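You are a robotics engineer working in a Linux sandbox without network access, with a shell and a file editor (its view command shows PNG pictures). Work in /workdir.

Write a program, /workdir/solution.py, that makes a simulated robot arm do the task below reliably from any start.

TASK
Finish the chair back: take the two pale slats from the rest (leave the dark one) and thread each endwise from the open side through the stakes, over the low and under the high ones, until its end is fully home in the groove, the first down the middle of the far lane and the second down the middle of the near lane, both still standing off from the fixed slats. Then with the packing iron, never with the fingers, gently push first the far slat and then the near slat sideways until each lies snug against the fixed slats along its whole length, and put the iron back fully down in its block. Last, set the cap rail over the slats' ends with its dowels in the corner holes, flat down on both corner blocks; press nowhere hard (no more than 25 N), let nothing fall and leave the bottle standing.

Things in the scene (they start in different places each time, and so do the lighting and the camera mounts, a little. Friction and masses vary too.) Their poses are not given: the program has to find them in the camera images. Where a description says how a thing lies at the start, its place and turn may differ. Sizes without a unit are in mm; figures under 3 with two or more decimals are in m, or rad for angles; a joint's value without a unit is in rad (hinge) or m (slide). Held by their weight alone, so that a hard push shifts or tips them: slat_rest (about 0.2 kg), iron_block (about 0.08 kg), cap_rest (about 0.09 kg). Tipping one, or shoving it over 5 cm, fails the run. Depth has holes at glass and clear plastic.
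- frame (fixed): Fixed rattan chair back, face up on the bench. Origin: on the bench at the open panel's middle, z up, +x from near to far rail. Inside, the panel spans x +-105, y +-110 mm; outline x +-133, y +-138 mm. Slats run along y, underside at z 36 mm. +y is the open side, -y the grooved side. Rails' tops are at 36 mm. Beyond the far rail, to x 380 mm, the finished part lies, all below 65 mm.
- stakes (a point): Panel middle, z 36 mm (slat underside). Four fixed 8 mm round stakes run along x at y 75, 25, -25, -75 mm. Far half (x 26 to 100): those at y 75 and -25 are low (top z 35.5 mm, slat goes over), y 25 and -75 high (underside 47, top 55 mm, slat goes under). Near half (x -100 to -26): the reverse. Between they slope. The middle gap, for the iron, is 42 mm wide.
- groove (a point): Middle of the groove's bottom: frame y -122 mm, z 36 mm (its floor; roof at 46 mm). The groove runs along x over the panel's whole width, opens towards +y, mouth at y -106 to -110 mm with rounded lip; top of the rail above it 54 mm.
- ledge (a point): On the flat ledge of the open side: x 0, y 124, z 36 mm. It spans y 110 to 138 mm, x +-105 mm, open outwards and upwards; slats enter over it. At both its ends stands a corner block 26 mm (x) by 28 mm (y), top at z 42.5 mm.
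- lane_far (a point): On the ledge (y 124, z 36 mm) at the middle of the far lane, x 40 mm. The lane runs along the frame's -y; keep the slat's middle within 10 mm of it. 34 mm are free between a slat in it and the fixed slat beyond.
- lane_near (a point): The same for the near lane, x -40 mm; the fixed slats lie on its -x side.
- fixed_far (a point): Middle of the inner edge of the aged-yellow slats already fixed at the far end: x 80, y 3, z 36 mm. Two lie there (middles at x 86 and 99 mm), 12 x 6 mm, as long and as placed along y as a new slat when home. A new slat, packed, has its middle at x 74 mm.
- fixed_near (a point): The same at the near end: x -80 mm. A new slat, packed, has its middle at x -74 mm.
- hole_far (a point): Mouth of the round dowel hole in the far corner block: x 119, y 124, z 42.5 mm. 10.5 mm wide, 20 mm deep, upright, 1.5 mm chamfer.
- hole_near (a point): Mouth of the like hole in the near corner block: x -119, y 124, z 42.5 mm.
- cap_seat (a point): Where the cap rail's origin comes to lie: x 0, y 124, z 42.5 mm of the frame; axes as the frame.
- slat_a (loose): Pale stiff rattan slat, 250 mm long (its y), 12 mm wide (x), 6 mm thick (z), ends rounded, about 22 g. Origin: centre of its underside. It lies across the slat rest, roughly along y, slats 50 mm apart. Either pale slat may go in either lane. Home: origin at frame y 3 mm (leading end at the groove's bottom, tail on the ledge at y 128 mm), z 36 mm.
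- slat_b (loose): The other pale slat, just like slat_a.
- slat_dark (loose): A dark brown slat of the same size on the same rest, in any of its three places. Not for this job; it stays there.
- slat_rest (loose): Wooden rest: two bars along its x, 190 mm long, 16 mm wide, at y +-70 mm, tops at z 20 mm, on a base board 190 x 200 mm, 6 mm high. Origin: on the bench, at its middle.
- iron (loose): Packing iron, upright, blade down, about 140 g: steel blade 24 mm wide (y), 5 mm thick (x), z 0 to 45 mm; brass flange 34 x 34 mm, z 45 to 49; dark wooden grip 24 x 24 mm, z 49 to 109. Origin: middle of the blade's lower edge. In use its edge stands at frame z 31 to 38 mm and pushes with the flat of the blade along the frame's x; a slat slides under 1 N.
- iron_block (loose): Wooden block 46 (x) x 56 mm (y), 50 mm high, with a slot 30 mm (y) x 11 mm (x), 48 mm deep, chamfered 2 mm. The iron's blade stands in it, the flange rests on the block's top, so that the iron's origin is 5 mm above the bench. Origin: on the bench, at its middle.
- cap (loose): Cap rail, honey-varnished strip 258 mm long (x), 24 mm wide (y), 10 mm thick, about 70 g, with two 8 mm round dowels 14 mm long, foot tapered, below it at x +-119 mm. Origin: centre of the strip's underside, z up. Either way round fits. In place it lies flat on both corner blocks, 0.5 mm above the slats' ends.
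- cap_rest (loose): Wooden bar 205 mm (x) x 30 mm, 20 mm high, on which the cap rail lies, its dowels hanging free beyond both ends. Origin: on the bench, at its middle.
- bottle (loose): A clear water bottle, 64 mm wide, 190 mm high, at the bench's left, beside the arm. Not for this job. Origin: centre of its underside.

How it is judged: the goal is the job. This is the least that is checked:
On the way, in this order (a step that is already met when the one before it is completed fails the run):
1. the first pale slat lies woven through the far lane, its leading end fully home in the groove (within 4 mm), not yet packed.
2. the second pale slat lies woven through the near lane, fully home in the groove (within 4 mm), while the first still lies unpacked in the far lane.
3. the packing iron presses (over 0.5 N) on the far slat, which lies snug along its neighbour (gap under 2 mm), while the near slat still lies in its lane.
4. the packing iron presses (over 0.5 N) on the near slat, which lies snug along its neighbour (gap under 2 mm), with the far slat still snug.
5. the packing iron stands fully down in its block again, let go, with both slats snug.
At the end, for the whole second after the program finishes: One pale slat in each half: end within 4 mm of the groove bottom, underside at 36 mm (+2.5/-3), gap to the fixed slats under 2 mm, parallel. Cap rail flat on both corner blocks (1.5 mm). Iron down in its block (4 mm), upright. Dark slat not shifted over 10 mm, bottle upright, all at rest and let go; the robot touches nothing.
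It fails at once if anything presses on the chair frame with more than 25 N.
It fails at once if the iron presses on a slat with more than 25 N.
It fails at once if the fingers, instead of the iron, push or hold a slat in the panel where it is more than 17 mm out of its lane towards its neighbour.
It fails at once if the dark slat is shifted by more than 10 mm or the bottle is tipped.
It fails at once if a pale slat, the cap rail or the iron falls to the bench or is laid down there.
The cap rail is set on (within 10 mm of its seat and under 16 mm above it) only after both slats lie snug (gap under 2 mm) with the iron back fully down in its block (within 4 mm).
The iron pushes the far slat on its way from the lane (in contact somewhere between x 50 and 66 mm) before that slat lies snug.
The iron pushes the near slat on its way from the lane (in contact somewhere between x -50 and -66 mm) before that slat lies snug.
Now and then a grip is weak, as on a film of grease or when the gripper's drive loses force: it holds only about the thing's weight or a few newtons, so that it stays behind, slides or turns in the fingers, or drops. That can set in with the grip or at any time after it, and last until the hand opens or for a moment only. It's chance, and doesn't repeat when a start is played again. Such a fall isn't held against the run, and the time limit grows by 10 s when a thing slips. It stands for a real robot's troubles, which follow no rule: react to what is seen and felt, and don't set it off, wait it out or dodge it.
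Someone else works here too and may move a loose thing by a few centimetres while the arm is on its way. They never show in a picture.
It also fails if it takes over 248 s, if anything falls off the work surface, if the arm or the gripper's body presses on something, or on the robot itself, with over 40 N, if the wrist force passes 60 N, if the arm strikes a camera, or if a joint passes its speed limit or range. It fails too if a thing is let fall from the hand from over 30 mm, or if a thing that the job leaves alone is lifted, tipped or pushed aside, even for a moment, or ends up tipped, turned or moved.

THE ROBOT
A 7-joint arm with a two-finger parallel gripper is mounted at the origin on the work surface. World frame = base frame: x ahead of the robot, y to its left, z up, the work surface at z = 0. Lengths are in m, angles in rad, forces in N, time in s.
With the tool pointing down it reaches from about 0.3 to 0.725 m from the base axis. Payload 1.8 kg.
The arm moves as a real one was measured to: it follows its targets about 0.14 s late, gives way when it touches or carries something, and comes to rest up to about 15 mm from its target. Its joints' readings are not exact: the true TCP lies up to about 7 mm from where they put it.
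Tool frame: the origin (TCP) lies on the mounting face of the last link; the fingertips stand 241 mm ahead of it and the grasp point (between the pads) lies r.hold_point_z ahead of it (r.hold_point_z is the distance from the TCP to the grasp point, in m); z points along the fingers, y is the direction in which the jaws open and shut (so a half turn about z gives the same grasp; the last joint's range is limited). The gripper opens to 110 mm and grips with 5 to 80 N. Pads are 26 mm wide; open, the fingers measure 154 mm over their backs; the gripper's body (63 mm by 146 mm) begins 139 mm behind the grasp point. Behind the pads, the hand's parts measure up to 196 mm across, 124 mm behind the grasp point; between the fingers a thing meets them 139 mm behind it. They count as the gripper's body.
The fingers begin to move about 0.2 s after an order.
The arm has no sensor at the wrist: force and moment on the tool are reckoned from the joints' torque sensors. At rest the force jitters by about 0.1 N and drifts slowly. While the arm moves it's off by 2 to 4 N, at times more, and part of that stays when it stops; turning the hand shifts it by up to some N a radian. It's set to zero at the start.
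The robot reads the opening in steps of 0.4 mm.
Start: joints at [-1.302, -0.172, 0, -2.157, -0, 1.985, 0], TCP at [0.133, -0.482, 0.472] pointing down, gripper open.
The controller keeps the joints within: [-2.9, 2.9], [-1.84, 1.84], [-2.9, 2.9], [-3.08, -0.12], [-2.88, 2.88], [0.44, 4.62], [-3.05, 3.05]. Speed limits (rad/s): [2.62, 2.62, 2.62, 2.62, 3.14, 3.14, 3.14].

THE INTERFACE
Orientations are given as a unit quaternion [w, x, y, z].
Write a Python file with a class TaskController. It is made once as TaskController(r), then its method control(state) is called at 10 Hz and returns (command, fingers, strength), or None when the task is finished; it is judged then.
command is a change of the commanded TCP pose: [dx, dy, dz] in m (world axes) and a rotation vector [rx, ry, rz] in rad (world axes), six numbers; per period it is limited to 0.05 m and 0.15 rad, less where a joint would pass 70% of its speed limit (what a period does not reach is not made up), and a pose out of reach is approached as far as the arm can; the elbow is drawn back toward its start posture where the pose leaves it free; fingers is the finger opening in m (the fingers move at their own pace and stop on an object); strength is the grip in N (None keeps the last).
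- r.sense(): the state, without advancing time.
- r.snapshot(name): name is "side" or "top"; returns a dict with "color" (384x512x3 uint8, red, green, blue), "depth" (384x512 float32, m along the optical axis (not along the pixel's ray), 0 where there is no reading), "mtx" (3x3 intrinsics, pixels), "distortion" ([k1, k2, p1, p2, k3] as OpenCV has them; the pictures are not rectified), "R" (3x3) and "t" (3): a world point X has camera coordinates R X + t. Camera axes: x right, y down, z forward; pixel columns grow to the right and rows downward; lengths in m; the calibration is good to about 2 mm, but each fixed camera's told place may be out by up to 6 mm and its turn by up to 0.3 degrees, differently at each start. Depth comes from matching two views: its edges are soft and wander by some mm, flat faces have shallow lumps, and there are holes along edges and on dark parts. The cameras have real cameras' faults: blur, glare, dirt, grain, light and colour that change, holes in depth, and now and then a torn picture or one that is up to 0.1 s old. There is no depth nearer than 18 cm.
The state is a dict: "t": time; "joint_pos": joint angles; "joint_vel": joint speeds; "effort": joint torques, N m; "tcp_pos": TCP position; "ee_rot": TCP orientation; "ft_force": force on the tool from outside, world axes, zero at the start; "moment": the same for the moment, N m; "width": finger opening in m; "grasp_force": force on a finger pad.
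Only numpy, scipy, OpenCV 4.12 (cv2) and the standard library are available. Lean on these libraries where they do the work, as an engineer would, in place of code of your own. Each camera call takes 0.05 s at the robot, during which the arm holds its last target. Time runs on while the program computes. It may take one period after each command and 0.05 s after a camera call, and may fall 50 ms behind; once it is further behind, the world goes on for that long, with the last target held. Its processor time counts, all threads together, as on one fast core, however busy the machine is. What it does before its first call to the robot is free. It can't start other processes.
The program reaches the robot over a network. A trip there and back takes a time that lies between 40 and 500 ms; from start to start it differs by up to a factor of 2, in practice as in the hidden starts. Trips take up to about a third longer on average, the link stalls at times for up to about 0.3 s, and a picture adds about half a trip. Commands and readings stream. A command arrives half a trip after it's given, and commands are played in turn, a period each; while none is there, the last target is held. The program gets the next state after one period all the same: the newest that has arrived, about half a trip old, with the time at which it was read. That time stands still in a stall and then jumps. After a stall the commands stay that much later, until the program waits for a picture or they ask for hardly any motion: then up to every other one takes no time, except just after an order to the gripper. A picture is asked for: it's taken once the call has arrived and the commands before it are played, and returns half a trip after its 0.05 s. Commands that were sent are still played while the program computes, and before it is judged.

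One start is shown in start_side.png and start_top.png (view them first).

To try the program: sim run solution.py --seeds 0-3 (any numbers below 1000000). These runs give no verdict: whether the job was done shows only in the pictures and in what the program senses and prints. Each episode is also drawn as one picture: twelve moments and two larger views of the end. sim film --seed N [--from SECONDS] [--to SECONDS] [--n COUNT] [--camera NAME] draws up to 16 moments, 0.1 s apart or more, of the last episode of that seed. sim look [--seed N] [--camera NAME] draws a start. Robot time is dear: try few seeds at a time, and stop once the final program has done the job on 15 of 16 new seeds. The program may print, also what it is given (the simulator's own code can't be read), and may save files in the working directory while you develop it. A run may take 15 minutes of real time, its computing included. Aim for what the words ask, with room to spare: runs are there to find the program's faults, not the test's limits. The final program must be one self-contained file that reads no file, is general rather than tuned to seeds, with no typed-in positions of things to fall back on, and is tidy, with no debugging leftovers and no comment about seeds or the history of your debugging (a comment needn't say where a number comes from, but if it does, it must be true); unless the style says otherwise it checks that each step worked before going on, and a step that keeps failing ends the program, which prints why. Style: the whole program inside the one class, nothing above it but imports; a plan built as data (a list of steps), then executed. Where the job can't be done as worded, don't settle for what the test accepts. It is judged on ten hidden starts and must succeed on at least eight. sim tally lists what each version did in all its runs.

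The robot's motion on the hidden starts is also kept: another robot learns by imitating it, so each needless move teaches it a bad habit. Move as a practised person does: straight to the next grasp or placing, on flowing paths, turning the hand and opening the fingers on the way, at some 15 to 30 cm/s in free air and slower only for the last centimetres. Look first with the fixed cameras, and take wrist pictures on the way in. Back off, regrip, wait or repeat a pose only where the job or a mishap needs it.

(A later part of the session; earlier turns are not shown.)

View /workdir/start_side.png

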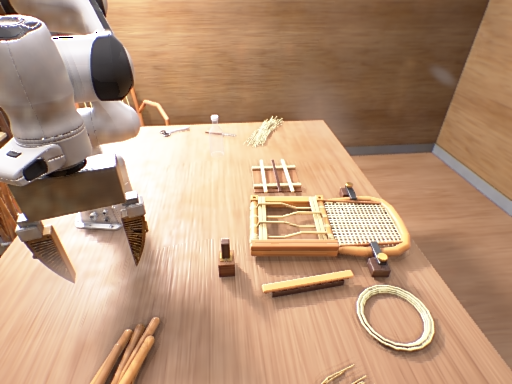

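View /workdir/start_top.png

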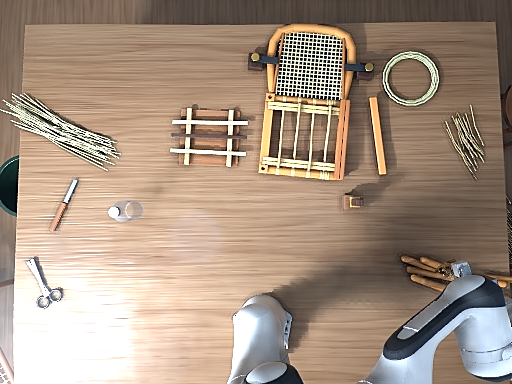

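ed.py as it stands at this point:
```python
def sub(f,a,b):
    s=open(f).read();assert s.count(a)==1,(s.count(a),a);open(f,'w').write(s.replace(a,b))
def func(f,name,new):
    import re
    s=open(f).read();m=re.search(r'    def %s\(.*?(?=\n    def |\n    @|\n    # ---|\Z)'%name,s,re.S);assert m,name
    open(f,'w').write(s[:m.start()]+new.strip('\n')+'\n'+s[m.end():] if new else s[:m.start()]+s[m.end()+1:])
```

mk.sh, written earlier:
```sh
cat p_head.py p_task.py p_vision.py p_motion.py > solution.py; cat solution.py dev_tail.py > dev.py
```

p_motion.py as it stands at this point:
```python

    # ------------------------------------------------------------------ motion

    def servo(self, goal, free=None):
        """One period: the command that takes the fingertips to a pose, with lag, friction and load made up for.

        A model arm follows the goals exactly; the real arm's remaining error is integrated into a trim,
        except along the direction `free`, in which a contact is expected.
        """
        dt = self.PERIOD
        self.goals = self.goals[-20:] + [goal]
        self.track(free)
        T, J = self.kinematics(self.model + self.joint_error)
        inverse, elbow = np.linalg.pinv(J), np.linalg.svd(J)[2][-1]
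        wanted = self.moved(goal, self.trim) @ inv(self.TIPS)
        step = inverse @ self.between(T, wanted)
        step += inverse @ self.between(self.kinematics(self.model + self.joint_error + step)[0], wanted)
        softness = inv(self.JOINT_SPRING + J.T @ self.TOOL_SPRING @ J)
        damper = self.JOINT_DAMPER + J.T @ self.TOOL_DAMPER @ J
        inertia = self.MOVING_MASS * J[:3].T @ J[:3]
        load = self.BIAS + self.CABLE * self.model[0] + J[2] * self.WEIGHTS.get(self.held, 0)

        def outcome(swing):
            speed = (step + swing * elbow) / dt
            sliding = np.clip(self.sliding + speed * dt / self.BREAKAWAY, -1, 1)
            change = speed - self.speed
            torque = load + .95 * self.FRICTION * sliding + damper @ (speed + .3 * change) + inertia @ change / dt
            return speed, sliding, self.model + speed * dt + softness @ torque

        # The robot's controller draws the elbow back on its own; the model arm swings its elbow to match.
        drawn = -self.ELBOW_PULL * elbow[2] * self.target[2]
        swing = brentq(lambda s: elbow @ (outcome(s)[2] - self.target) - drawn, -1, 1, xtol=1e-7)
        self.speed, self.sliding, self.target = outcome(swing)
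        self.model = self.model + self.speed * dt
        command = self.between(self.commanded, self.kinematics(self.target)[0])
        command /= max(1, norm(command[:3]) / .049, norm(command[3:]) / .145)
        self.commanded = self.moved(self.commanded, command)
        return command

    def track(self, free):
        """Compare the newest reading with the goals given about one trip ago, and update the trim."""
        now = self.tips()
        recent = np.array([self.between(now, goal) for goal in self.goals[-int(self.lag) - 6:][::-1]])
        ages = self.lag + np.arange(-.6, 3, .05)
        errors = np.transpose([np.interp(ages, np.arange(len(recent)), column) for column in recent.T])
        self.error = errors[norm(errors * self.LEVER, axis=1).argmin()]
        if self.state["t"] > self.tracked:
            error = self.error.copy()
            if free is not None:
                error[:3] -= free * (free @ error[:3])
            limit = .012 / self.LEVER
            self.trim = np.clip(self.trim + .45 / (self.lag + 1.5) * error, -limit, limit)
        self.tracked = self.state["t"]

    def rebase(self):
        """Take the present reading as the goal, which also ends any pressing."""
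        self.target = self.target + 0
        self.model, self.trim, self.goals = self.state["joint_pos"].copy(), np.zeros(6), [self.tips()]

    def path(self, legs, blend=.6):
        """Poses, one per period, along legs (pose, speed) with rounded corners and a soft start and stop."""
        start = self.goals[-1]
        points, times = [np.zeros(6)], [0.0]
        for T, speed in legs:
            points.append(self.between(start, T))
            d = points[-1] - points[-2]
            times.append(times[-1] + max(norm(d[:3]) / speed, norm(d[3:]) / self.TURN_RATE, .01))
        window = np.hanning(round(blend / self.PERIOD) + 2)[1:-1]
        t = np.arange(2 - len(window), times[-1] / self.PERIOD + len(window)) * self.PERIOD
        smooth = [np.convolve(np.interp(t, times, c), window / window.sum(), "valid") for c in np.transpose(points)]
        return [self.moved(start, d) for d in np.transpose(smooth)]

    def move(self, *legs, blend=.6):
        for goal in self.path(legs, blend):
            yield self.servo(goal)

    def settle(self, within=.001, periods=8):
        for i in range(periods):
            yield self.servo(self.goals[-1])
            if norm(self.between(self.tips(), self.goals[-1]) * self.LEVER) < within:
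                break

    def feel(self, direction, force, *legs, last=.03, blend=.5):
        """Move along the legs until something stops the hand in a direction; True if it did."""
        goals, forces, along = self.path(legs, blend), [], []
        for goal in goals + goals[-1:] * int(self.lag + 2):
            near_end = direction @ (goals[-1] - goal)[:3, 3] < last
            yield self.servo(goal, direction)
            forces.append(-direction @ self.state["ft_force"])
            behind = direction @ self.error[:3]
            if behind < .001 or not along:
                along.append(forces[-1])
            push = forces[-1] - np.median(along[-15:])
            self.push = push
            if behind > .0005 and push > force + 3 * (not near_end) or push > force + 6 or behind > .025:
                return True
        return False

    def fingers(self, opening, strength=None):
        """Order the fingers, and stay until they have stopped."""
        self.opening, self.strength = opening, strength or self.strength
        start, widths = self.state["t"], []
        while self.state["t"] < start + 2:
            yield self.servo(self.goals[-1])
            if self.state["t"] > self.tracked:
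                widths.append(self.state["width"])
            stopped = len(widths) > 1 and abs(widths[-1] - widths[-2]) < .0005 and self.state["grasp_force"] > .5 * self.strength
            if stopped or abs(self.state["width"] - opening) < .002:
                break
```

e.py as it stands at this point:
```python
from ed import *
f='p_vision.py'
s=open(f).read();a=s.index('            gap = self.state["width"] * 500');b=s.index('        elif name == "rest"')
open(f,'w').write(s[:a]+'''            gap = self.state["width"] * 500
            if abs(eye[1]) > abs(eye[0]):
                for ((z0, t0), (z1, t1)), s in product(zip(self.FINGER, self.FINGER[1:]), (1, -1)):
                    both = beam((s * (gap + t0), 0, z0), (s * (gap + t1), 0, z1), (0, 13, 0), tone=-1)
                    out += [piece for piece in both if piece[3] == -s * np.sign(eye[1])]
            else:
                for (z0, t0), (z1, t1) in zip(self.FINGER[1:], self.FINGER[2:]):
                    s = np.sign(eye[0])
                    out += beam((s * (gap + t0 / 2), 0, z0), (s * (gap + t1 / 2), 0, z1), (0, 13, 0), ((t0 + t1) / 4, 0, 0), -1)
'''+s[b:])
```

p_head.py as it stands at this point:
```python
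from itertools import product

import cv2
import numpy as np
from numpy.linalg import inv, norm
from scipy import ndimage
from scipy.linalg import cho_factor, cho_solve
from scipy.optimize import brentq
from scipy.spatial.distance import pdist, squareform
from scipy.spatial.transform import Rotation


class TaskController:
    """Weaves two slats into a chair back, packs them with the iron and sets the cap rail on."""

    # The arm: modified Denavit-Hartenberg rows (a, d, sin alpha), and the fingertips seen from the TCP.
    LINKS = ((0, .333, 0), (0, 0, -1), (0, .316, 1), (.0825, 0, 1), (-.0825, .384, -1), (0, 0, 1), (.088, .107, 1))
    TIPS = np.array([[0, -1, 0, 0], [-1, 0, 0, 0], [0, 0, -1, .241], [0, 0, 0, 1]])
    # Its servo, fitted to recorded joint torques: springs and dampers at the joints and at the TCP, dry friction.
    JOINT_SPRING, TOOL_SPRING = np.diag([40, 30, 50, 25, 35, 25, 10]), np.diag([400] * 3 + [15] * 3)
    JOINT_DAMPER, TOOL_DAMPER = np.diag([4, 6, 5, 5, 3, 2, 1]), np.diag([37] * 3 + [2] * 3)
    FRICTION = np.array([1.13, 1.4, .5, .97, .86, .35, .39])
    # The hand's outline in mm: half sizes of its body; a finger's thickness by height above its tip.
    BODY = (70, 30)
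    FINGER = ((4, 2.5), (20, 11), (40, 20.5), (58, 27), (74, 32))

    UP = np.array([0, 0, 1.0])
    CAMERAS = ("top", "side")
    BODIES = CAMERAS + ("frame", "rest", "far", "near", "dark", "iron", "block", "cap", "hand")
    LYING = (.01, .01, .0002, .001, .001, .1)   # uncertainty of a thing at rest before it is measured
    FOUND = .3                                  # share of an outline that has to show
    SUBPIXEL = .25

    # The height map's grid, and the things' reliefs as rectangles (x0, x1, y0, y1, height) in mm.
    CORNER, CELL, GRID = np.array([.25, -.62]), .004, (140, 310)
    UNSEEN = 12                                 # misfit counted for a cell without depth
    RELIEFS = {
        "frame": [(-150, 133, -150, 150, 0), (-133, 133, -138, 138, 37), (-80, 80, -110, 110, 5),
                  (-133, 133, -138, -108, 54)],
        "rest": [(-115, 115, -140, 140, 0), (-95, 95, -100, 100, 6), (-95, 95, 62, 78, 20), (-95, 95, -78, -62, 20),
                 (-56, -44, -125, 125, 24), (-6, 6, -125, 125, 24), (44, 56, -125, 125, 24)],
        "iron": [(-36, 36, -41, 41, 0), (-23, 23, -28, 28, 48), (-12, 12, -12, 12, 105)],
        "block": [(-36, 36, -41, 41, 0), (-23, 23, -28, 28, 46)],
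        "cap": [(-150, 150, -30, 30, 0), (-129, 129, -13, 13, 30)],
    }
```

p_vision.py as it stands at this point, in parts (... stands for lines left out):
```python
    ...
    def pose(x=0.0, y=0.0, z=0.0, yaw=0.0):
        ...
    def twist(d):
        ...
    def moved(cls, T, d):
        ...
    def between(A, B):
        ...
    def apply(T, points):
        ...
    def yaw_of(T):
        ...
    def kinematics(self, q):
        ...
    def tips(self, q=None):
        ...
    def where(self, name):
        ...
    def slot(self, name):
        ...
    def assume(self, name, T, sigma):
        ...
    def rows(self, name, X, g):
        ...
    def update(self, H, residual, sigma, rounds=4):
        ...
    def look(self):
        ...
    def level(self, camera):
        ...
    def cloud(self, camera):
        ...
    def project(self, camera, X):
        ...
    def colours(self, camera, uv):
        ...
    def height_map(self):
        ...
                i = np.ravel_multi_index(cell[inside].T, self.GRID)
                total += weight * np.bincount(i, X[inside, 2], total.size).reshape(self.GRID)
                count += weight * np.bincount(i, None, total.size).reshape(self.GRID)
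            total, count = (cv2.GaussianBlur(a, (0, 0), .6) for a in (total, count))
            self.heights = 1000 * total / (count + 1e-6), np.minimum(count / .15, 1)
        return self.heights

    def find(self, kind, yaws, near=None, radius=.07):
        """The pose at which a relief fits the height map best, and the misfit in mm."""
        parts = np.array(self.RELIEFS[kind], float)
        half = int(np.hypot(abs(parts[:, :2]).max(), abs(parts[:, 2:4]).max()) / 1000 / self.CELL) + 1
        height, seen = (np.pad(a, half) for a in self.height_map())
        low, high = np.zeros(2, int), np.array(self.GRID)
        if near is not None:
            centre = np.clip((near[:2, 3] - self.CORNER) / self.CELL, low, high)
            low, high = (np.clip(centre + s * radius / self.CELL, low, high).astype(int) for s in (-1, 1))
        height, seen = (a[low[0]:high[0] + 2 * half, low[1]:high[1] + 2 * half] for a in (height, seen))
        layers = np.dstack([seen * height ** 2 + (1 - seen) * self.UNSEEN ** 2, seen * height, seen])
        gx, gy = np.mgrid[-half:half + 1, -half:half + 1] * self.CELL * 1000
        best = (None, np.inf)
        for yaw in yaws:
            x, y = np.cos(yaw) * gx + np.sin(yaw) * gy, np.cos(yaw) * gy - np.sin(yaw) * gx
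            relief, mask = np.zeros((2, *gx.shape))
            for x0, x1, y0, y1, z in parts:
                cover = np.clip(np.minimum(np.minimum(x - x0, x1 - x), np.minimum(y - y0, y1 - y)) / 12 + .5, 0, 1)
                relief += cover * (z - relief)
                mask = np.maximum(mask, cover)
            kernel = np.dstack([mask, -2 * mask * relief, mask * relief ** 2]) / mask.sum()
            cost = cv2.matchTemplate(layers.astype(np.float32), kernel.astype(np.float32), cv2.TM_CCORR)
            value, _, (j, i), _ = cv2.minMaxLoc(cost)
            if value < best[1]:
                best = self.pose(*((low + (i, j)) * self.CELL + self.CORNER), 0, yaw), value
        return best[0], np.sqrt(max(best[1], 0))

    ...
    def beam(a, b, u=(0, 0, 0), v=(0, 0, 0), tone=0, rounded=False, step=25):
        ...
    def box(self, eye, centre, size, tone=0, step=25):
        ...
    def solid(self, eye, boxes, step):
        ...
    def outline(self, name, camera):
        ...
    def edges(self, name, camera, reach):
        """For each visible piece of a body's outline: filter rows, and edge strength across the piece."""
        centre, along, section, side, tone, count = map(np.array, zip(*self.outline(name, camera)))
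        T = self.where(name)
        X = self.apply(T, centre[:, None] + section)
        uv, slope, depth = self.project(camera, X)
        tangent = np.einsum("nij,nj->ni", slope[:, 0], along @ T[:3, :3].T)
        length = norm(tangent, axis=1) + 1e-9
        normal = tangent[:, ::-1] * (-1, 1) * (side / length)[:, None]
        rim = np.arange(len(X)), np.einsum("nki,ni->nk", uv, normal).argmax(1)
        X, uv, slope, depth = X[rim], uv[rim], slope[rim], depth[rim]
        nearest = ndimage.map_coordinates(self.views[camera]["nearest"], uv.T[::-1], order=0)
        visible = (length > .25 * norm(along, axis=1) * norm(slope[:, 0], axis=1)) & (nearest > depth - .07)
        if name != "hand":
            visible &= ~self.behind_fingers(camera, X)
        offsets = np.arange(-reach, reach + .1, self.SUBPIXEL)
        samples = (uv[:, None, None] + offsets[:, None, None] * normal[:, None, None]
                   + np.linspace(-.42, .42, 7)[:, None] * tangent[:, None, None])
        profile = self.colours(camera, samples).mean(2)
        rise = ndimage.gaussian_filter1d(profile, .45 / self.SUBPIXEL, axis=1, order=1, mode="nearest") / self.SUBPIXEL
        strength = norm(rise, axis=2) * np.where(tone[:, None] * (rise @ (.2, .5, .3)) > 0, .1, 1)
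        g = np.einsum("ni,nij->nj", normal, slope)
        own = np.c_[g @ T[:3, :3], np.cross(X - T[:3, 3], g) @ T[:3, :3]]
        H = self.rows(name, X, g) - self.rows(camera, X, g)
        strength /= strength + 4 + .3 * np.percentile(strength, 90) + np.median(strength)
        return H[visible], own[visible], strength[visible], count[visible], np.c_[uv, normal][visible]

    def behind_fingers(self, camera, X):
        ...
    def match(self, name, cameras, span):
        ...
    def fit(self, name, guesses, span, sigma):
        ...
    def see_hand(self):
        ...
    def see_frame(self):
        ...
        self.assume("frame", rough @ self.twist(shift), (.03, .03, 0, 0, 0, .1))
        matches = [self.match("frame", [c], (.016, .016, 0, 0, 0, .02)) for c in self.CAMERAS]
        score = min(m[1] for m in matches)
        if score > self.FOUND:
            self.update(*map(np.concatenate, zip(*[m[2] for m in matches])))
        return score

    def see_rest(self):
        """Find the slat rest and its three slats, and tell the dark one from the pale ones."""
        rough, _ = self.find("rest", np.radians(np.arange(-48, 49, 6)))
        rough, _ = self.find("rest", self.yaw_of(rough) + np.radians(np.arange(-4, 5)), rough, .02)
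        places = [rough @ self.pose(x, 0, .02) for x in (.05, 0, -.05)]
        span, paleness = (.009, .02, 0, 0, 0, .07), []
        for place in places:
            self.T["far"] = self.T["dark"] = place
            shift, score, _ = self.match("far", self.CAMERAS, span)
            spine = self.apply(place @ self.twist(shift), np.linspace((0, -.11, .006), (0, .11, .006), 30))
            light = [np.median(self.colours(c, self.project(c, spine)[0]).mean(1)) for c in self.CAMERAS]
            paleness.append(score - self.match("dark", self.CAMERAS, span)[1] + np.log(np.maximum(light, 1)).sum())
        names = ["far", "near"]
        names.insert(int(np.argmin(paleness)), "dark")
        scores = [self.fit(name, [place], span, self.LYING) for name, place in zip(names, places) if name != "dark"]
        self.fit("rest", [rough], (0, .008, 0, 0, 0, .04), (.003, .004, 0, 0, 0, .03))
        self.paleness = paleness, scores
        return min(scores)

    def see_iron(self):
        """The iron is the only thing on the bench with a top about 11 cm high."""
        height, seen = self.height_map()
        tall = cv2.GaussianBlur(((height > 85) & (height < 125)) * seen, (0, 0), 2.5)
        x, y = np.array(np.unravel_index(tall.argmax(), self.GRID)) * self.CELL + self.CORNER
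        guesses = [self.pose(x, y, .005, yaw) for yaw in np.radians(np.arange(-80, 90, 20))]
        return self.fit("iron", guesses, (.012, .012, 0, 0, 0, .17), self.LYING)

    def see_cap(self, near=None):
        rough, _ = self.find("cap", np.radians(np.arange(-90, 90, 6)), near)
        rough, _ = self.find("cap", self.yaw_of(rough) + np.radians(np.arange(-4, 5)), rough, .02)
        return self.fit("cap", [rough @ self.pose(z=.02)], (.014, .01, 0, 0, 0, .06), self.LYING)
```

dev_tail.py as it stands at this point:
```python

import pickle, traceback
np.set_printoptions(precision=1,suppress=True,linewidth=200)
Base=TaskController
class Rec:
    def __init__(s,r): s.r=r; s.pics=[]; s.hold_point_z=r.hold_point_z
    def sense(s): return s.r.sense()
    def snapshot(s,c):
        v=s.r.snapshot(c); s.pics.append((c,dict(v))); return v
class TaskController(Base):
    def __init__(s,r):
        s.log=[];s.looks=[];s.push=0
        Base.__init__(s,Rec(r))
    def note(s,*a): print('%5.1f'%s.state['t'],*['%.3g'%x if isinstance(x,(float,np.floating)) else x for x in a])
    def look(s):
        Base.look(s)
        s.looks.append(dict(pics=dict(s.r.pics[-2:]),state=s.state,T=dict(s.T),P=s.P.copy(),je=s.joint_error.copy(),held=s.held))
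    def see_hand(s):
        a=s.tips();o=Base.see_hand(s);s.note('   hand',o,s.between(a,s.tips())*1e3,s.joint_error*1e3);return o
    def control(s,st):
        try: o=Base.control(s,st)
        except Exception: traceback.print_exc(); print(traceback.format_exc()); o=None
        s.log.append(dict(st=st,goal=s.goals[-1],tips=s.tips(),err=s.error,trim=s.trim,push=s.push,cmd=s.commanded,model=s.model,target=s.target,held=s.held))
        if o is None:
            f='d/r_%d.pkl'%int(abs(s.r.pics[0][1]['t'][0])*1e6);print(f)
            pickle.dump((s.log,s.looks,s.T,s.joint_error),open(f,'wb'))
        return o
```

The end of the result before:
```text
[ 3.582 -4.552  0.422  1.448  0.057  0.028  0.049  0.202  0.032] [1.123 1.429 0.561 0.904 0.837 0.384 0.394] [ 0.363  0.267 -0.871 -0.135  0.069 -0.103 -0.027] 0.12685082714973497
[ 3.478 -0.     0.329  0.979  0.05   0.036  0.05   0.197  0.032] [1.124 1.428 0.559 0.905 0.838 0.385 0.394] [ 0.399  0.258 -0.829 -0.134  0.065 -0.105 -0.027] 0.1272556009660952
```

```bash
cd /workdir; cat > p_motion.py <<'E'

    # ------------------------------------------------------------------ motion

    def servo(self, goal, following=None, free=None):
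        """One period: the command that takes the fingertips to a pose, with lag, friction and load made up for.

        A model arm follows the goals exactly, and the command leads it by as much as the servo's springs
        must stretch to do the same. The real arm's remaining error is summed into a trim.
        """
        dt = self.PERIOD
        before, now, after = (T @ inv(self.TIPS) for T in (self.goal, goal, goal if following is None else following))
        self.goal, self.recent = goal, [goal] + self.recent[:int(self.lag) + 4]
        self.track(free)
        T, J = self.kinematics(self.model + self.joint_error)
        inverse, elbow = np.linalg.pinv(J), null_space(J)[:, 0]
        wanted = self.moved(goal, self.trim) @ inv(self.TIPS)
        step = inverse @ self.between(T, wanted)
        step += inverse @ self.between(self.kinematics(self.model + self.joint_error + step)[0], wanted)
        change = inverse @ (self.between(now, after) - self.between(before, now)) / dt
        softness = inv(self.JOINT_SPRING + J.T @ self.TOOL_SPRING @ J)
        damper = self.JOINT_DAMPER + J.T @ self.TOOL_DAMPER @ J
        load = (self.BIAS + self.BIAS_SLOPE * self.model[0] + J[2] * self.WEIGHTS.get(self.held, 0)
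                + (self.JOINT_INERTIA + self.TOOL_MASS * J[:3].T @ J[:3]) @ change / dt)

        def outcome(swing):
            turn = step + swing * elbow
            sliding = np.clip(self.sliding + turn / self.BREAKAWAY, -1, 1)
            torque = load + .95 * self.FRICTION * sliding + damper @ (turn / dt + change / 2)
            return self.model + turn, sliding, self.model + turn + softness @ torque

        # The robot draws its elbow back on its own; the model arm swings its elbow to match.
        drawn = -self.ELBOW_PULL * elbow[2] * self.target[2]
        swing = brentq(lambda s: elbow @ (outcome(s)[2] - self.target) - drawn, -3, 3, xtol=1e-7)
        self.model, self.sliding, self.target = outcome(swing)
        command = self.between(self.commanded, self.kinematics(self.target)[0])
        command /= max(1, norm(command[:3]) / .049, norm(command[3:]) / .145)
        self.commanded = self.moved(self.commanded, command)
        return command

    def track(self, free):
        """Compare the newest reading with the goals of about one trip ago, and update the trim.

        The trim is left alone along the direction `free`, and altogether during a contact.
        """
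        now = self.tips()
        recent = np.array([self.between(now, goal) for goal in self.recent])
        ages = self.lag + np.arange(-.5, 3, .05)
        errors = np.transpose([np.interp(ages, np.arange(len(recent)), column) for column in recent.T])
        self.error = errors[norm(errors * self.LEVER, axis=1).argmin()]
        if self.fresh and self.pressing < 2:
            error = self.error.copy()
            if free is not None:
                error[:3] -= free * (free @ error[:3])
            speed = norm((recent[0] - recent[-1]) * self.LEVER) / len(recent) / self.PERIOD
            gain, limit = .45 / (self.lag + 1.5) / (1 + (speed / .09) ** 2), .012 / self.LEVER
            self.trim = np.clip(self.trim + gain * error, -limit, limit)

    def relax(self):
        """Take the present reading as the goal, which ends any pressing."""
        self.model, self.trim, self.pressing = self.state["joint_pos"].copy(), np.zeros(6), 0.0
        self.goal, self.recent = self.tips(), []

    def path(self, legs, blend):
        """Pairs of this and the next period's pose along legs (pose, speed), with corners, start and stop rounded."""
        start = self.moved(self.tips(self.model), -self.trim)
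        self.recent = [start @ inv(self.goal) @ T for T in self.recent]   # the filter may have shifted the arm
        self.goal, points, times = start, [np.zeros(6)], [0.0]
        for T, speed in legs:
            points.append(self.between(start, T))
            d = points[-1] - points[-2]
            times.append(times[-1] + max(norm(d[:3]) / speed, norm(d[3:]) / self.TURN_RATE, .01))
        window = np.hanning(round(blend / self.PERIOD) + 2)[1:-1]
        t = np.arange(2 - len(window), times[-1] / self.PERIOD + len(window)) * self.PERIOD
        smooth = [np.convolve(np.interp(t, times, c), window / window.sum(), "valid") for c in np.transpose(points)]
        goals = [self.moved(start, d) for d in np.transpose(smooth)]
        return list(zip(goals, goals[1:] + goals[-1:]))

    def move(self, *legs, blend=.6):
        """Move through free air; stop on meeting anything."""
        rest = self.state["ft_force"]
        for i, pair in enumerate(self.path(legs, blend)):
            yield self.servo(*pair)
            if i <= self.lag + 2:
                rest = self.state["ft_force"]
            self.require(norm(self.state["ft_force"] - rest) < 12, "the hand met something on its way")

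    def settle(self, within=.001):
        for _ in range(10):
            yield self.servo(self.goal)
            close = norm(self.between(self.tips(), self.goal) * self.LEVER) < within
            if close and abs(self.state["joint_vel"][1::2]).max() < 10 * within:
                break

    def feel(self, direction, force, *legs, blend=.5):
        """Move along the legs until something resists in a direction with a force; True if it did."""
        pairs, calm, stopped = self.path(legs, blend), [], False
        for i, pair in enumerate(pairs + pairs[-1:] * int(self.lag + 2)):
            yield self.servo(*pair, direction)
            against = -direction @ self.state["ft_force"]
            if i <= self.lag + 1:
                calm = [against]
            self.pressing = against - np.median(calm[-15:])
            if self.pressing < 2 or self.tip_speed(direction) > .012:
                calm.append(against)
            stopped = self.pressing > force + (4 if self.tip_speed(direction) > .008 else 0)
            if stopped:
                break
        self.relax()
        return stopped

    def tip_speed(self, direction):
        T, J = self.kinematics(self.state["joint_pos"])
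        v = J @ self.state["joint_vel"]
        return direction @ (v[:3] + np.cross(v[3:], T[:3, :3] @ self.TIPS[:3, 3]))

    def fingers(self, opening):
        """Order the fingers, and stay until they have opened, or closed on something."""
        self.opening, start = opening, self.state["t"]
        while self.state["t"] < start + 1.5:
            yield self.servo(self.goal)
            if abs(self.state["width"] - opening) < .003 or not opening and self.state["grasp_force"] > .8 * self.GRIP:
                break
E
cat > p_task.py <<'E'
    LANES = {"far": .04, "near": -.04}
    HOME, PACKED = .003, .074                   # a slat's origin in the frame: y when home, |x| when snug
    WEIGHTS = {"far": .22, "near": .22, "iron": 1.4, "cap": .7}
    GRIP, ATTEMPTS = 45, 1

    class Trouble(Exception):
        """A step did not work."""

    def __init__(self, r):
        self.r = r
        self.T, self.views, self.rays, self.heights = {}, {}, {}, None
        self.joint_error = np.zeros(7)
        self.P = np.diag([0.0] * (6 * len(self.BODIES) - 6) + [.003 ** 2] * 7)
        self.held, self.places, self.leaving = None, {}, []
        self.state = r.sense()
        self.target = self.state["joint_pos"].copy()
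        self.commanded = self.kinematics(self.target)[0]
        self.sliding, self.error = np.zeros(7), np.zeros(6)
        self.lag, self.fresh, self.opening = 2, True, self.state["width"]
        self.relax()
        self.plan = [
            ("look at the bench", self.survey),
            ("weave the far slat", self.weave, "far"),
            ("weave the near slat", self.weave, "near"),
            ("pack the far slat", self.pack, "far"),
            ("pack the near slat", self.pack, "near"),
            ("put the iron back", self.stow_iron),
            ("set the cap rail", self.set_cap),
        ]
        self.running = self.execute()

    def control(self, state):
        self.fresh, self.state = state["t"] > self.state["t"], state
        command = next(self.running, None)
        return None if command is None else (command, self.opening, self.GRIP)

    def execute(self):
        for title, step, *arguments in self.plan:
            for attempt in range(self.ATTEMPTS):
                try:
                    if attempt:
                        yield from self.recover()
                    yield from step(*arguments)
                    break
                except self.Trouble as trouble:
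                    print(f"{self.state['t']:.1f} s, {title}: {trouble}")
                    self.relax()
            else:
                print(f"Stopped: could not {title} in {self.ATTEMPTS} attempts.")
                yield self.servo(self.goal)
                self.look()
                return
        print("The chair back is finished.")

    def require(self, condition, complaint):
        if not condition:
            self.look()
            raise self.Trouble(complaint)

    def note(self, *a): pass

    def rel(self, name, base="frame"):
        return self.between(np.eye(4), inv(self.where(base)) @ self.where(name)) * 1e3

    # ------------------------------------------------------------------ the steps

    def survey(self):
        start = self.state["t"]
        self.rays = {}
        self.look()
        trip = ((self.state["t"] - start) / len(self.CAMERAS) - .05) / 1.3
        self.lag = 1 + np.clip(trip, .04, .6) / self.PERIOD
        for thing, see in (("frame", self.see_frame), ("slats", self.see_rest),
                           ("iron", self.see_iron), ("cap rail", self.see_cap)):
            self.require(see() > self.FOUND, f"cannot make out the {thing}")
        self.see_hand()
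        yield from ()

    def weave(self, name):
        lane = self.LANES[name]
        yield from self.fetch_slat(name)
        yield from self.move((self.carry("frame", lane, .29, .054), .2), (self.carry("frame", lane, .255, .042), .1))
        stopped = yield from self.feel(-self.T["frame"][:3, 1], 4, (self.carry("frame", lane, .23, .0385), .07),
                                       (self.carry("frame", lane, .028, .038), .1),
                                       (self.carry("frame", lane, -.022, .0375), .025))
        y = self.place(name)[1]
        self.note("home", stopped, self.rel(name))
        self.require(stopped and abs(y - self.HOME) < .006, "the slat did not stop at the groove's bottom")
        self.opening = .026
        yield from self.release(.026, .045)
        del self.places[name]

    def fetch_slat(self, name):
        def grip():
            y = self.apply(inv(self.T[name]) @ self.T["rest"], (0, .072, 0))[1] if name == "far" else .106
            return self.T[name] @ self.pose(0, y, .0012)

        yield from self.approach(.036, (self.above(grip(), .06), .28), (self.above(grip(), .025), .14))
        self.require(self.see_rest() > self.FOUND, "cannot make out the slat")
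        if name == "far":
            stopped = yield from self.feel(-self.UP, 2.5, *self.across(grip()), (self.above(grip(), .008), .05),
                                           (self.above(grip(), -.02), .018))
            X = self.tips()[None, :3, 3]
            self.note("touch", stopped, X * 1e3)
            self.require(stopped and abs(X[0, 2] - .02) < .008, "the fingertips missed the rest's bar")
            self.update(self.rows("hand", X, self.UP[None]), .02 - X[:, 2], .0003, rounds=1)
            yield from self.move((grip(), .04), blend=.3)
        else:
            yield from self.move(*self.across(grip()), (self.above(grip(), .006), .06), (grip(), .025), blend=.5)
        yield from self.grasp(name, .0007)
        yield from self.move((self.above(self.goal, .03), .1), blend=.5)
        yield from self.settle(.003)
        self.look()
        self.require(self.see_held((.003, .008, 0, .02, 0, .015)) > .4, "the slat slipped in the fingers")

    def pack(self, name):
        side, legs = np.sign(self.LANES[name]), []
        if self.held != "iron":
            yield from self.fetch_iron()
            yield from self.move((self.carry("block", 0, 0, .09), .12), (self.carry("frame", .012 * side, 0, .085), .25),
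                                 (self.carry("frame", .012 * side, 0, .036), .09))
        stopped = yield from self.feel(side * self.T["frame"][:3, 0], 4,
                                       (self.carry("frame", side * .024, 0, .0335), .13),
                                       (self.carry("frame", side * .058, 0, .0335), .045),
                                       (self.carry("frame", side * .1, 0, .0335), .025))
        self.note("packed", stopped, self.rel("iron"))
        self.require(self.holding(), "the iron slipped out of the fingers")
        self.require(stopped and abs(side * self.place("iron")[0] - .066) < .004, "the iron did not stop where the slat is snug")

    def fetch_iron(self):
        def grip():
            return self.T["iron"] @ self.pose(z=.066)

        yield from self.approach(.05, (self.above(self.goal, .07), .2), (self.above(grip(), .085), .28),
                                 (self.above(grip(), .06), .14))
        self.require(self.see_iron() > self.FOUND, "cannot make out the iron")
        for n in ("far", "near"):
            self.note(n, self.fit(n, [self.T["frame"] @ self.pose(self.LANES[n], .003, .036)], (.006, .01, 0, 0, 0, .03), self.LYING), self.rel(n))
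        self.assume("block", self.above(self.T["iron"], -.005), self.LYING)
        yield from self.move(*self.across(grip()), (grip(), .1))
        yield from self.grasp("iron", .0015)

    def stow_iron(self):
        yield from self.approach(0, (self.carry("frame", -.055, 0, .036), .06), (self.carry("frame", -.05, 0, .095), .13),
                                 (self.carry("block", 0, 0, .085), .25), (self.carry("block", 0, 0, .064), .12))
        old = self.T["block"]
        self.require(self.see_block() > self.FOUND, "cannot make out the iron's block")
        self.note("block", self.between(old, self.T["block"]) * 1e3)
        self.require(self.see_held((0, .005, .004, .04, 0, 0)) > self.FOUND, "the iron slipped in the fingers")
        for n, x in (("far", .074), ("near", -.074)):
            self.note(n, self.fit(n, [self.T["frame"] @ self.pose(x, .003, .036)], (.005, .01, 0, 0, 0, .03), self.LYING), self.rel(n))
        stopped = yield from self.feel(-self.UP, 3, *self.across(self.carry("block", 0, 0, 0)),
                                       (self.carry("block", 0, 0, .056), .03), (self.carry("block", 0, 0, .044), .03),
                                       (self.carry("block", 0, 0, .014), .08), (self.carry("block", 0, 0, -.015), .025))
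        self.note("iron down", stopped, self.rel("iron", "block"))
        self.require(stopped and self.place("iron", "block")[2] < .008, "the blade did not go down into its slot")
        yield from self.release(.044, .07)

    def set_cap(self):
        def grip():
            return self.T["cap"] @ self.pose(z=.0025, yaw=np.pi / 2)

        yield from self.approach(.04, (self.above(grip(), .115), .25), (self.above(grip(), .025), .15))
        self.require(self.see_cap(self.T["cap"]) > self.FOUND, "cannot make out the cap rail")
        yield from self.move(*self.across(grip()), (grip(), .05), blend=.4)
        yield from self.grasp("cap", .001)
        yield from self.approach(0, (self.above(self.goal, .125), .18), (self.carry("frame", 0, .124, .1), .25),
                                 (self.carry("frame", 0, .124, .066), .12))
        self.require(self.see_held((.005, .004, 0, 0, .015, .01)) > self.FOUND, "the cap rail slipped in the fingers")
        stopped = yield from self.feel(-self.UP, 7, (self.carry("frame", 0, .124, .061), .02), (self.carry("frame", 0, .124, .015), .02))
        self.note("cap down", stopped, self.rel("cap"))
        self.require(stopped and self.place("cap")[2] < .045, "the dowels did not go into their holes")
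        yield from self.release(.04, .07)
        yield from self.approach(.04)

    # ------------------------------------------------------------------ parts of steps

    def approach(self, opening, *legs):
        """Leave the last place, go along the legs, and take pictures at their end."""
        self.opening, legs, self.leaving = opening, (*self.leaving, *legs), []
        yield from self.move(*legs, blend=.7)
        yield from self.settle(.003)
        self.look()
        self.see_hand()

    def across(self, T):
        """A level leg to above a pose, if someone has moved the thing from under the hand."""
        over = self.above(T, self.goal[2, 3] - T[2, 3])
        return [(over, .1)] * 1 if norm(self.between(self.goal, over) * self.LEVER) > .006 else []

    def grasp(self, name, within):
        yield from self.settle(within)
        yield from self.fingers(0)
        self.require(self.holding(), "the fingers closed on nothing")
        # The jaws centre the thing and square it to themselves.
        seen = inv(self.tips()) @ self.T[name]
        square = self.pose(yaw=np.pi / 2 * round(self.yaw_of(seen) / (np.pi / 2)))
        self.held = name
        self.assume(name, self.moved(square, self.between(square, seen) * (0, 1, 1, 1, 0, 0)),
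                    ([[.0003, .002, .0005], [.003, .001, .003]] @ square[:3, :3]).ravel())
        self.note("grasp", name, self.state["width"], self.state["grasp_force"])

    def holding(self):
        return self.state["width"] > .003

    def release(self, opening, rise):
        """Let go; the next move starts by rising clear."""
        name, T = self.held, self.where(self.held)
        self.held = None
        self.assume(name, T, self.LYING)
        yield from self.fingers(opening)
        self.leaving = [(self.above(self.goal, rise), .15)]

    def carry(self, base, x, y, z):
        """The fingertips' pose that puts the held thing at a place of another body, square to it."""
        return self.T[base] @ self.pose(x, y, z) @ inv(self.T[self.held])

    def place(self, name, base="frame"):
        return (inv(self.T[base]) @ self.where(name))[:3, 3]

    def above(self, T, height):
        return self.pose(z=height) @ T

E
cat > e.py <<'E'
from ed import *
f='p_vision.py'
sub('p_head.py','cho_solve','cho_solve, null_space')
sub('p_head.py','''    FRICTION = np.array([1.13, 1.4, .5, .97, .86, .35, .39])
''','''    JOINT_INERTIA, TOOL_MASS = np.diag([.33, 1, .05, .04, .05, .2, .03]), 3.5
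    FRICTION = np.array([1.13, 1.42, .53, .93, .85, .36, .39])
    BIAS, BIAS_SLOPE = np.array([-.38, -1.4, .1, .43, 0, 0, 0]), np.array([.7, 0, .3, 0, 0, 0, 0])
    ELBOW_PULL, BREAKAWAY = .087, .0004
    PERIOD, TURN_RATE = .1, .9
    LEVER = np.array([1, 1, 1, .2, .2, .2])     # weighs turns against shifts
''')
sub('p_head.py','BODY = (70, 30)','BODY = (71, 25)')
sub('p_head.py',''',
                 (-56, -44, -125, 125, 24), (-6, 6, -125, 125, 24), (44, 56, -125, 125, 24)]''',']')
sub(f,'near=None, radius=.07):','near=None, radius=.07, extra=()):')
sub(f,'np.array(self.RELIEFS[kind], float)','np.array([*self.RELIEFS[kind], *extra], float)')
sub(f,'(rise @ (.2, .5, .3))','(rise @ hue)')
sub(f,'        strength = norm(rise','        hue = (1, .3, -.9) if name == "cap" else (.2, .5, .3)\n        strength = norm(rise')
func(f,'see_rest','''
    def see_rest(self):
        """Find the slat rest and the pale slats that are still on it."""
        slats = [(1000 * x - 6, 1000 * x + 6, -125, 125, 24) for x in self.places.values() or (.05, 0, -.05)]
        last = self.T["rest"] if self.places else None
        yaws = np.arange(-.8, .81, .1) if last is None else self.yaw_of(last) + np.arange(-.4, .41, .1)
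        rough, _ = self.find("rest", yaws, last, extra=slats)
        rough, misfit = self.find("rest", self.yaw_of(rough) + np.arange(-.06, .07, .02), rough, .02, slats)
        if not self.places:
            dark = min((.05, 0, -.05), key=lambda x: self.paleness(rough @ self.pose(x, 0, .02)))
            self.places = dict(zip(self.LANES, [x for x in (.05, 0, -.05) if x != dark]), dark=dark)
        scores = [self.fit(name, [rough @ self.pose(x, 0, .02)], self.SLAT_SPAN, self.LYING)
                  for name, x in self.places.items() if name != "dark"]
        self.fit("rest", [rough], (0, .008, 0, 0, 0, .04), (.003, .004, 0, 0, 0, .03))
        self.note("   rest", misfit, np.array(scores) * 100, None if last is None else self.between(last, self.T["rest"]) * 1e3)
        return min(scores)

    def paleness(self, place):
        """How much the slat at a place looks pale rather than dark."""
        self.T["far"] = self.T["dark"] = place
        shift, score, _ = self.match("far", self.CAMERAS, self.SLAT_SPAN)
        spine = self.apply(place @ self.twist(shift), np.linspace((0, -.11, .006), (0, .11, .006), 30))
        light = [np.median(self.colours(c, self.project(c, spine)[0]).mean(1)) for c in self.CAMERAS]
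        return score - self.match("dark", self.CAMERAS, self.SLAT_SPAN)[1] + np.log(np.maximum(light, 1)).sum()

    def see_block(self):
        last = self.T["block"]
        rough, _ = self.find("block", [self.yaw_of(last)], last)
        guesses = [last] + [rough @ self.pose(yaw=yaw) for yaw in (-.3, 0, .3) if norm((rough - last)[:2, 3]) > .007]
        return self.fit("block", guesses, (.009, .012, 0, 0, 0, .17), self.LYING)

    def see_held(self, span):
        shift, score, measured = self.match(self.held, self.CAMERAS, span)
        if score > self.FOUND:
            self.update(*measured)
        self.note("held", score, shift * 1e3, self.rel(self.held, "hand"), self.state["width"], self.state["grasp_force"])
        return score * self.holding()
''')
sub('p_head.py','    FOUND =','    SLAT_SPAN = (.009, .02, 0, 0, 0, .07)       # how far a slat is looked for around its place on the rest\n    FOUND =')
sub('dev_tail.py',"s.goals[-1]","s.goal");sub('dev_tail.py',"push=s.push","push=s.pressing")
E
python3 e.py; sh mk.sh; sim run dev.py --seeds 0-3
```

```text
seed 0: ran (12.71 s, 0.91 s of it while the program computed)
  peaks (forces smoothed over 0.04 s; joint_speed as a share of its limit): {'wrist_N': 8.26, 'joint_speed': 0.35}
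  printed:
      0.3    rest 3.22 [69.1 67.5] None
      0.3    hand 0.679 [ 1.9  0.7 -1.1  1.4  0.6  4. ] [ 2.   1.7  2.1 -0.6  0.2  0.8 -0. ]
      6.2    hand 0.704 [ 1.9  1.6  2.2  2.5 -5.   1.1] [ 2.3  0.1  3.   1.9  0.5  2.2 -0.5]
      6.2    rest 6.57 [67.3 67.7] [-3.5  0.2  0.   0.   0.  -4.2]
      7.7 touch True [[567. 255.  18.]]
      9.3 grasp far 0.00851 45
     10.5 held 0.616 [-2.3 -1.   0.   0.   0.   0. ] [ -0.4 -68.3  -1.5   0.4  -0.   -1.7] 0.00185 45
    10.9 s, weave the far slat: the slat slipped in the fingers
    Stopped: could not weave the far slat in 1 attempts.
    d/r_2678.pkl
seed 1: ran (48.81 s, 1.26 s of it while the program computed)
  peaks (forces smoothed over 0.04 s; joint_speed as a share of its limit): {'wrist_N': 8.89, 'joint_speed': 0.4}
  printed:
      0.3    rest 2.94 [66.1 63.7] None
      0.3    hand 0.697 [ 1.  -0.3  0.2 -1.  -0.2  1.7] [ 0.9  0.4  0.9  0.7  0.1  0.8 -0. ]
      6.4    hand 0.646 [-0.5  3.3  1.8  3.3 -2.2  3. ] [ 3.1 -1.   2.8  1.7  0.8  1.9  0.1]
      6.4    rest 7.68 [67.9 67.2] [ 3.9 -0.6  0.   0.   0.   1.6]
      7.8 touch True [[627. 390.  19.]]
      9.5 grasp far 0.00851 45
     10.6 held 0.688 [ 0. -1.  0. 10.  0.  0.] [  0.1 -71.6  -1.6   1.7  -0.   -0.3] 0.00851 45
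     16.2 home True [39.4  2.5 37.4  2.4  3.3  3. ]
     19.9    hand 0.704 [-0.1  0.1  0.  -0.4 -0.4  1.2] [ 3.  -2.3  3.4  1.4  0.7  2.5 -0.5]
     19.9    rest 3.92 [64.9] [-0.  -0.1  0.   0.   0.  -2.4]
     21.6 grasp near 0.00851 45
     22.7 held 0.683 [ 0.  0.  0. 10.  0.  0.] [   0.1 -105.9   -1.3    2.    -0.    -0.8] 0.00851 45
     28.1 home True [-40.1   3.5  37.8   0.7  -0.2   0.2]
     32.0    hand 0.616 [-0.1  0.1  0.   0.2  0.4  0.3] [ 2.5 -1.9  3.9  1.5  1.4  3.8 -0.7]
     32.0 far 0.751 [40.   3.  36.  -0.  -0.   2.9]
     32.0 near 0.749 [-39.3   2.8  36.   -0.   -0.   -0.5]
     33.9 grasp iron 0.0218 44.9
     39.5 packed True [65.8  0.2 33.3  2.1 26.6 -1.5]
     42.1 packed True [-66.6  -0.4  35.4  -4.3 -18.4   0.9]
     45.7    hand 0.61 [-0.1  0.1 -0.   0.3  0.3 -0. ] [ 2.5 -2.   3.9  1.4  1.4  3.5 -0.8]
     45.7 block [ -0.5  -1.8  -0.    0.1   0.  -16.1]
     45.7 held 0.484 [ 0.  -5.  -3.  -6.7  0.   0. ] [ -0.1  -5.8 -66.3   1.1  -0.   -0.2] 0.0218 45
     45.7 far 0.577 [73.5  2.6 36.  -0.1 -0.  -1.5]
     45.7 near 0.681 [-72.8   2.9  36.   -0.   -0.    0. ]
     46.7 iron down True [-0.   0.8 49.2  0.5  0.1 -0.3]
    47.0 s, put the iron back: the blade did not go down into its slot
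    Stopped: could not put the iron back in 1 attempts.
    d/r_13408.pkl
seed 2: ran (65.06 s, 1.44 s of it while the program computed)
  peaks (forces smoothed over 0.04 s; joint_speed as a share of its limit): {'wrist_N': 10.67, 'joint_speed': 0.49}; upsets: ['bottle was moved 19 mm at 5.0 s']
  printed:
      0.5    rest 3.29 [64.3 64.9] None
      0.5    hand 0.659 [ 2.2  1.9 -2.5  4.9  1.5  5.7] [ 2.6  2.8  2.6 -2.4  0.3  0.1 -0.6]
      6.9    hand 0.699 [ 3.7  3.1  4.4  7.4 -8.7  0.2] [ 2.3 -0.4  3.6  2.9  1.   3.3 -1.5]
      6.9    rest 5.6 [68.4 63.2] [-0.   0.   0.   0.   0.  -3.5]
      8.8 touch True [[469.1 395.7  18.9]]
     10.6 grasp far 0.00851 45
     12.1 held 0.538 [ 0. -1.  0. 20.  0.  0.] [  0.  -70.   -1.7  -3.9  -0.    0.2] 0.00851 45
     18.0 home True [40.   2.7 37.9  2.5 -0.5  3.5]
     22.0    hand 0.673 [ 0.1  0.2  0.1  0.1 -0.4  0.4] [ 2.2 -1.6  4.4  3.2  1.9  4.4 -1.8]
     22.0    rest 3.75 [63.7] [-0.   0.   0.   0.   0.   3.3]
     24.6 grasp near 0.00851 45.1
     26.1 held 0.525 [0. 1. 0. 0. 0. 0.] [  -0.1 -105.3   -1.7    0.2   -0.     0.3] 0.00851 45.1
     31.8 home True [-39.7   2.4  38.    3.1  -1.7   2.1]
     35.4    hand 0.686 [-1.1  0.3 -0.3  0.7  1.4  1. ] [ 1.4 -2.7  4.9  1.5  1.6  4.1 -2.7]
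     35.4 far 0.716 [39.8  2.7 36.1 -0.2 -0.  -6.9]
     35.4 near 0.692 [-39.9  11.   36.    0.2   0.   -9. ]
     37.4 grasp iron 0.0218 45
     42.2 packed True [66.7  0.2 33.2  0.3 24.6 -0.7]
     45.0 packed True [-65.8   0.8  36.2   1.7 -24.5  -0.3]
     48.4    hand 0.713 [-0.3  0.1 -0.1  0.2  0.7 -0. ] [ 1.2 -3.   5.   1.   1.4  3.5 -2.7]
     48.4 block [ 0.4 -2.8 -0.   0.   0.1  0.1]
     48.4 held 0.582 [  0.   -1.2   2.  -20.    0.    0. ] [  0.2   0.9 -66.5  -1.7   0.1  -0. ] 0.0218 45
     48.4 far 0.582 [73.7  2.7 36.1 -0.1 -0.   2.4]
     48.4 near 0.676 [-72.7   4.4  36.1  -0.2  -0.   -0.7]
     50.4 iron down True [-0.3  0.8  5.3  0.8  1.9  0.8]
     54.8    hand 0.631 [-0.1 -0.   0.  -0.1  0.4 -1. ] [ 1.4 -2.8  4.8  1.3  1.6  3.6 -1.6]
     57.4 grasp cap 0.0211 45
     61.4    hand 0.779 [-0.1 -0.  -0.   0.   0.1 -0.9] [ 1.6 -3.1  4.5  1.   1.8  3.7 -0.9]
     61.4 held 0.424 [-3.3  0.   0.   0.  -7.5  0. ] [    0.1     3.9    -2.6    -0.8    -0.8 -1570.1] 0.0211 45
     62.5 cap down True [  0.6 123.7  55.9  -0.6   0.   -0.2]
    63.0 s, set the cap rail: the dowels did not go into their holes
    Stopped: could not set the cap rail in 1 attempts.
    d/r_28616.pkl
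seed 3: ran (18.83 s, 0.93 s of it while the program computed)
  peaks (forces smoothed over 0.04 s; joint_speed as a share of its limit): {'wrist_N': 7.29, 'joint_speed': 0.34}; upsets: ['bottle was moved 25 mm at 5.3 s']
  printed:
      0.3    rest 2.98 [66.2 68.8] None
      0.3    hand 0.693 [ 2.8 -0.7  2.  -5.3  0.2  5.8] [ 2.7 -1.9  3.1  2.1 -1.1  1.   0.4]
      6.0    hand 0.639 [-1.2  1.4 -0.3  0.1  1.1  2.3] [ 4.3 -1.8  3.9  1.3 -1.   0.7  0.5]
      6.0    rest 7.31 [64.4 69.5] [-0.6  0.   0.   0.   0.  -2.9]
      7.5 touch True [[634.5 298.4  19.1]]
      9.2 grasp far 0.00888 45
     10.4 held 0.501 [-0.8  1.   0.  10.   0.  -7.5] [ -0.1 -70.4  -1.3   1.1  -0.   -0.8] 0.0111 2.57
     16.6 home False [ 39.9 -22.4  37.5   0.4  -0.1  -0.8]
    17.0 s, weave the far slat: the slat did not stop at the groove's bottom
    Stopped: could not weave the far slat in 1 attempts.
    d/r_10683.pkl
seed 0 drawn, picture: /workdir/pics/film_23_0.png
seed 1 drawn, picture: /workdir/pics/film_23_1.png
seed 2 drawn, picture: /workdir/pics/film_23_2.png
seed 3 drawn, picture: /workdir/pics/film_23_3.png
4 run
```

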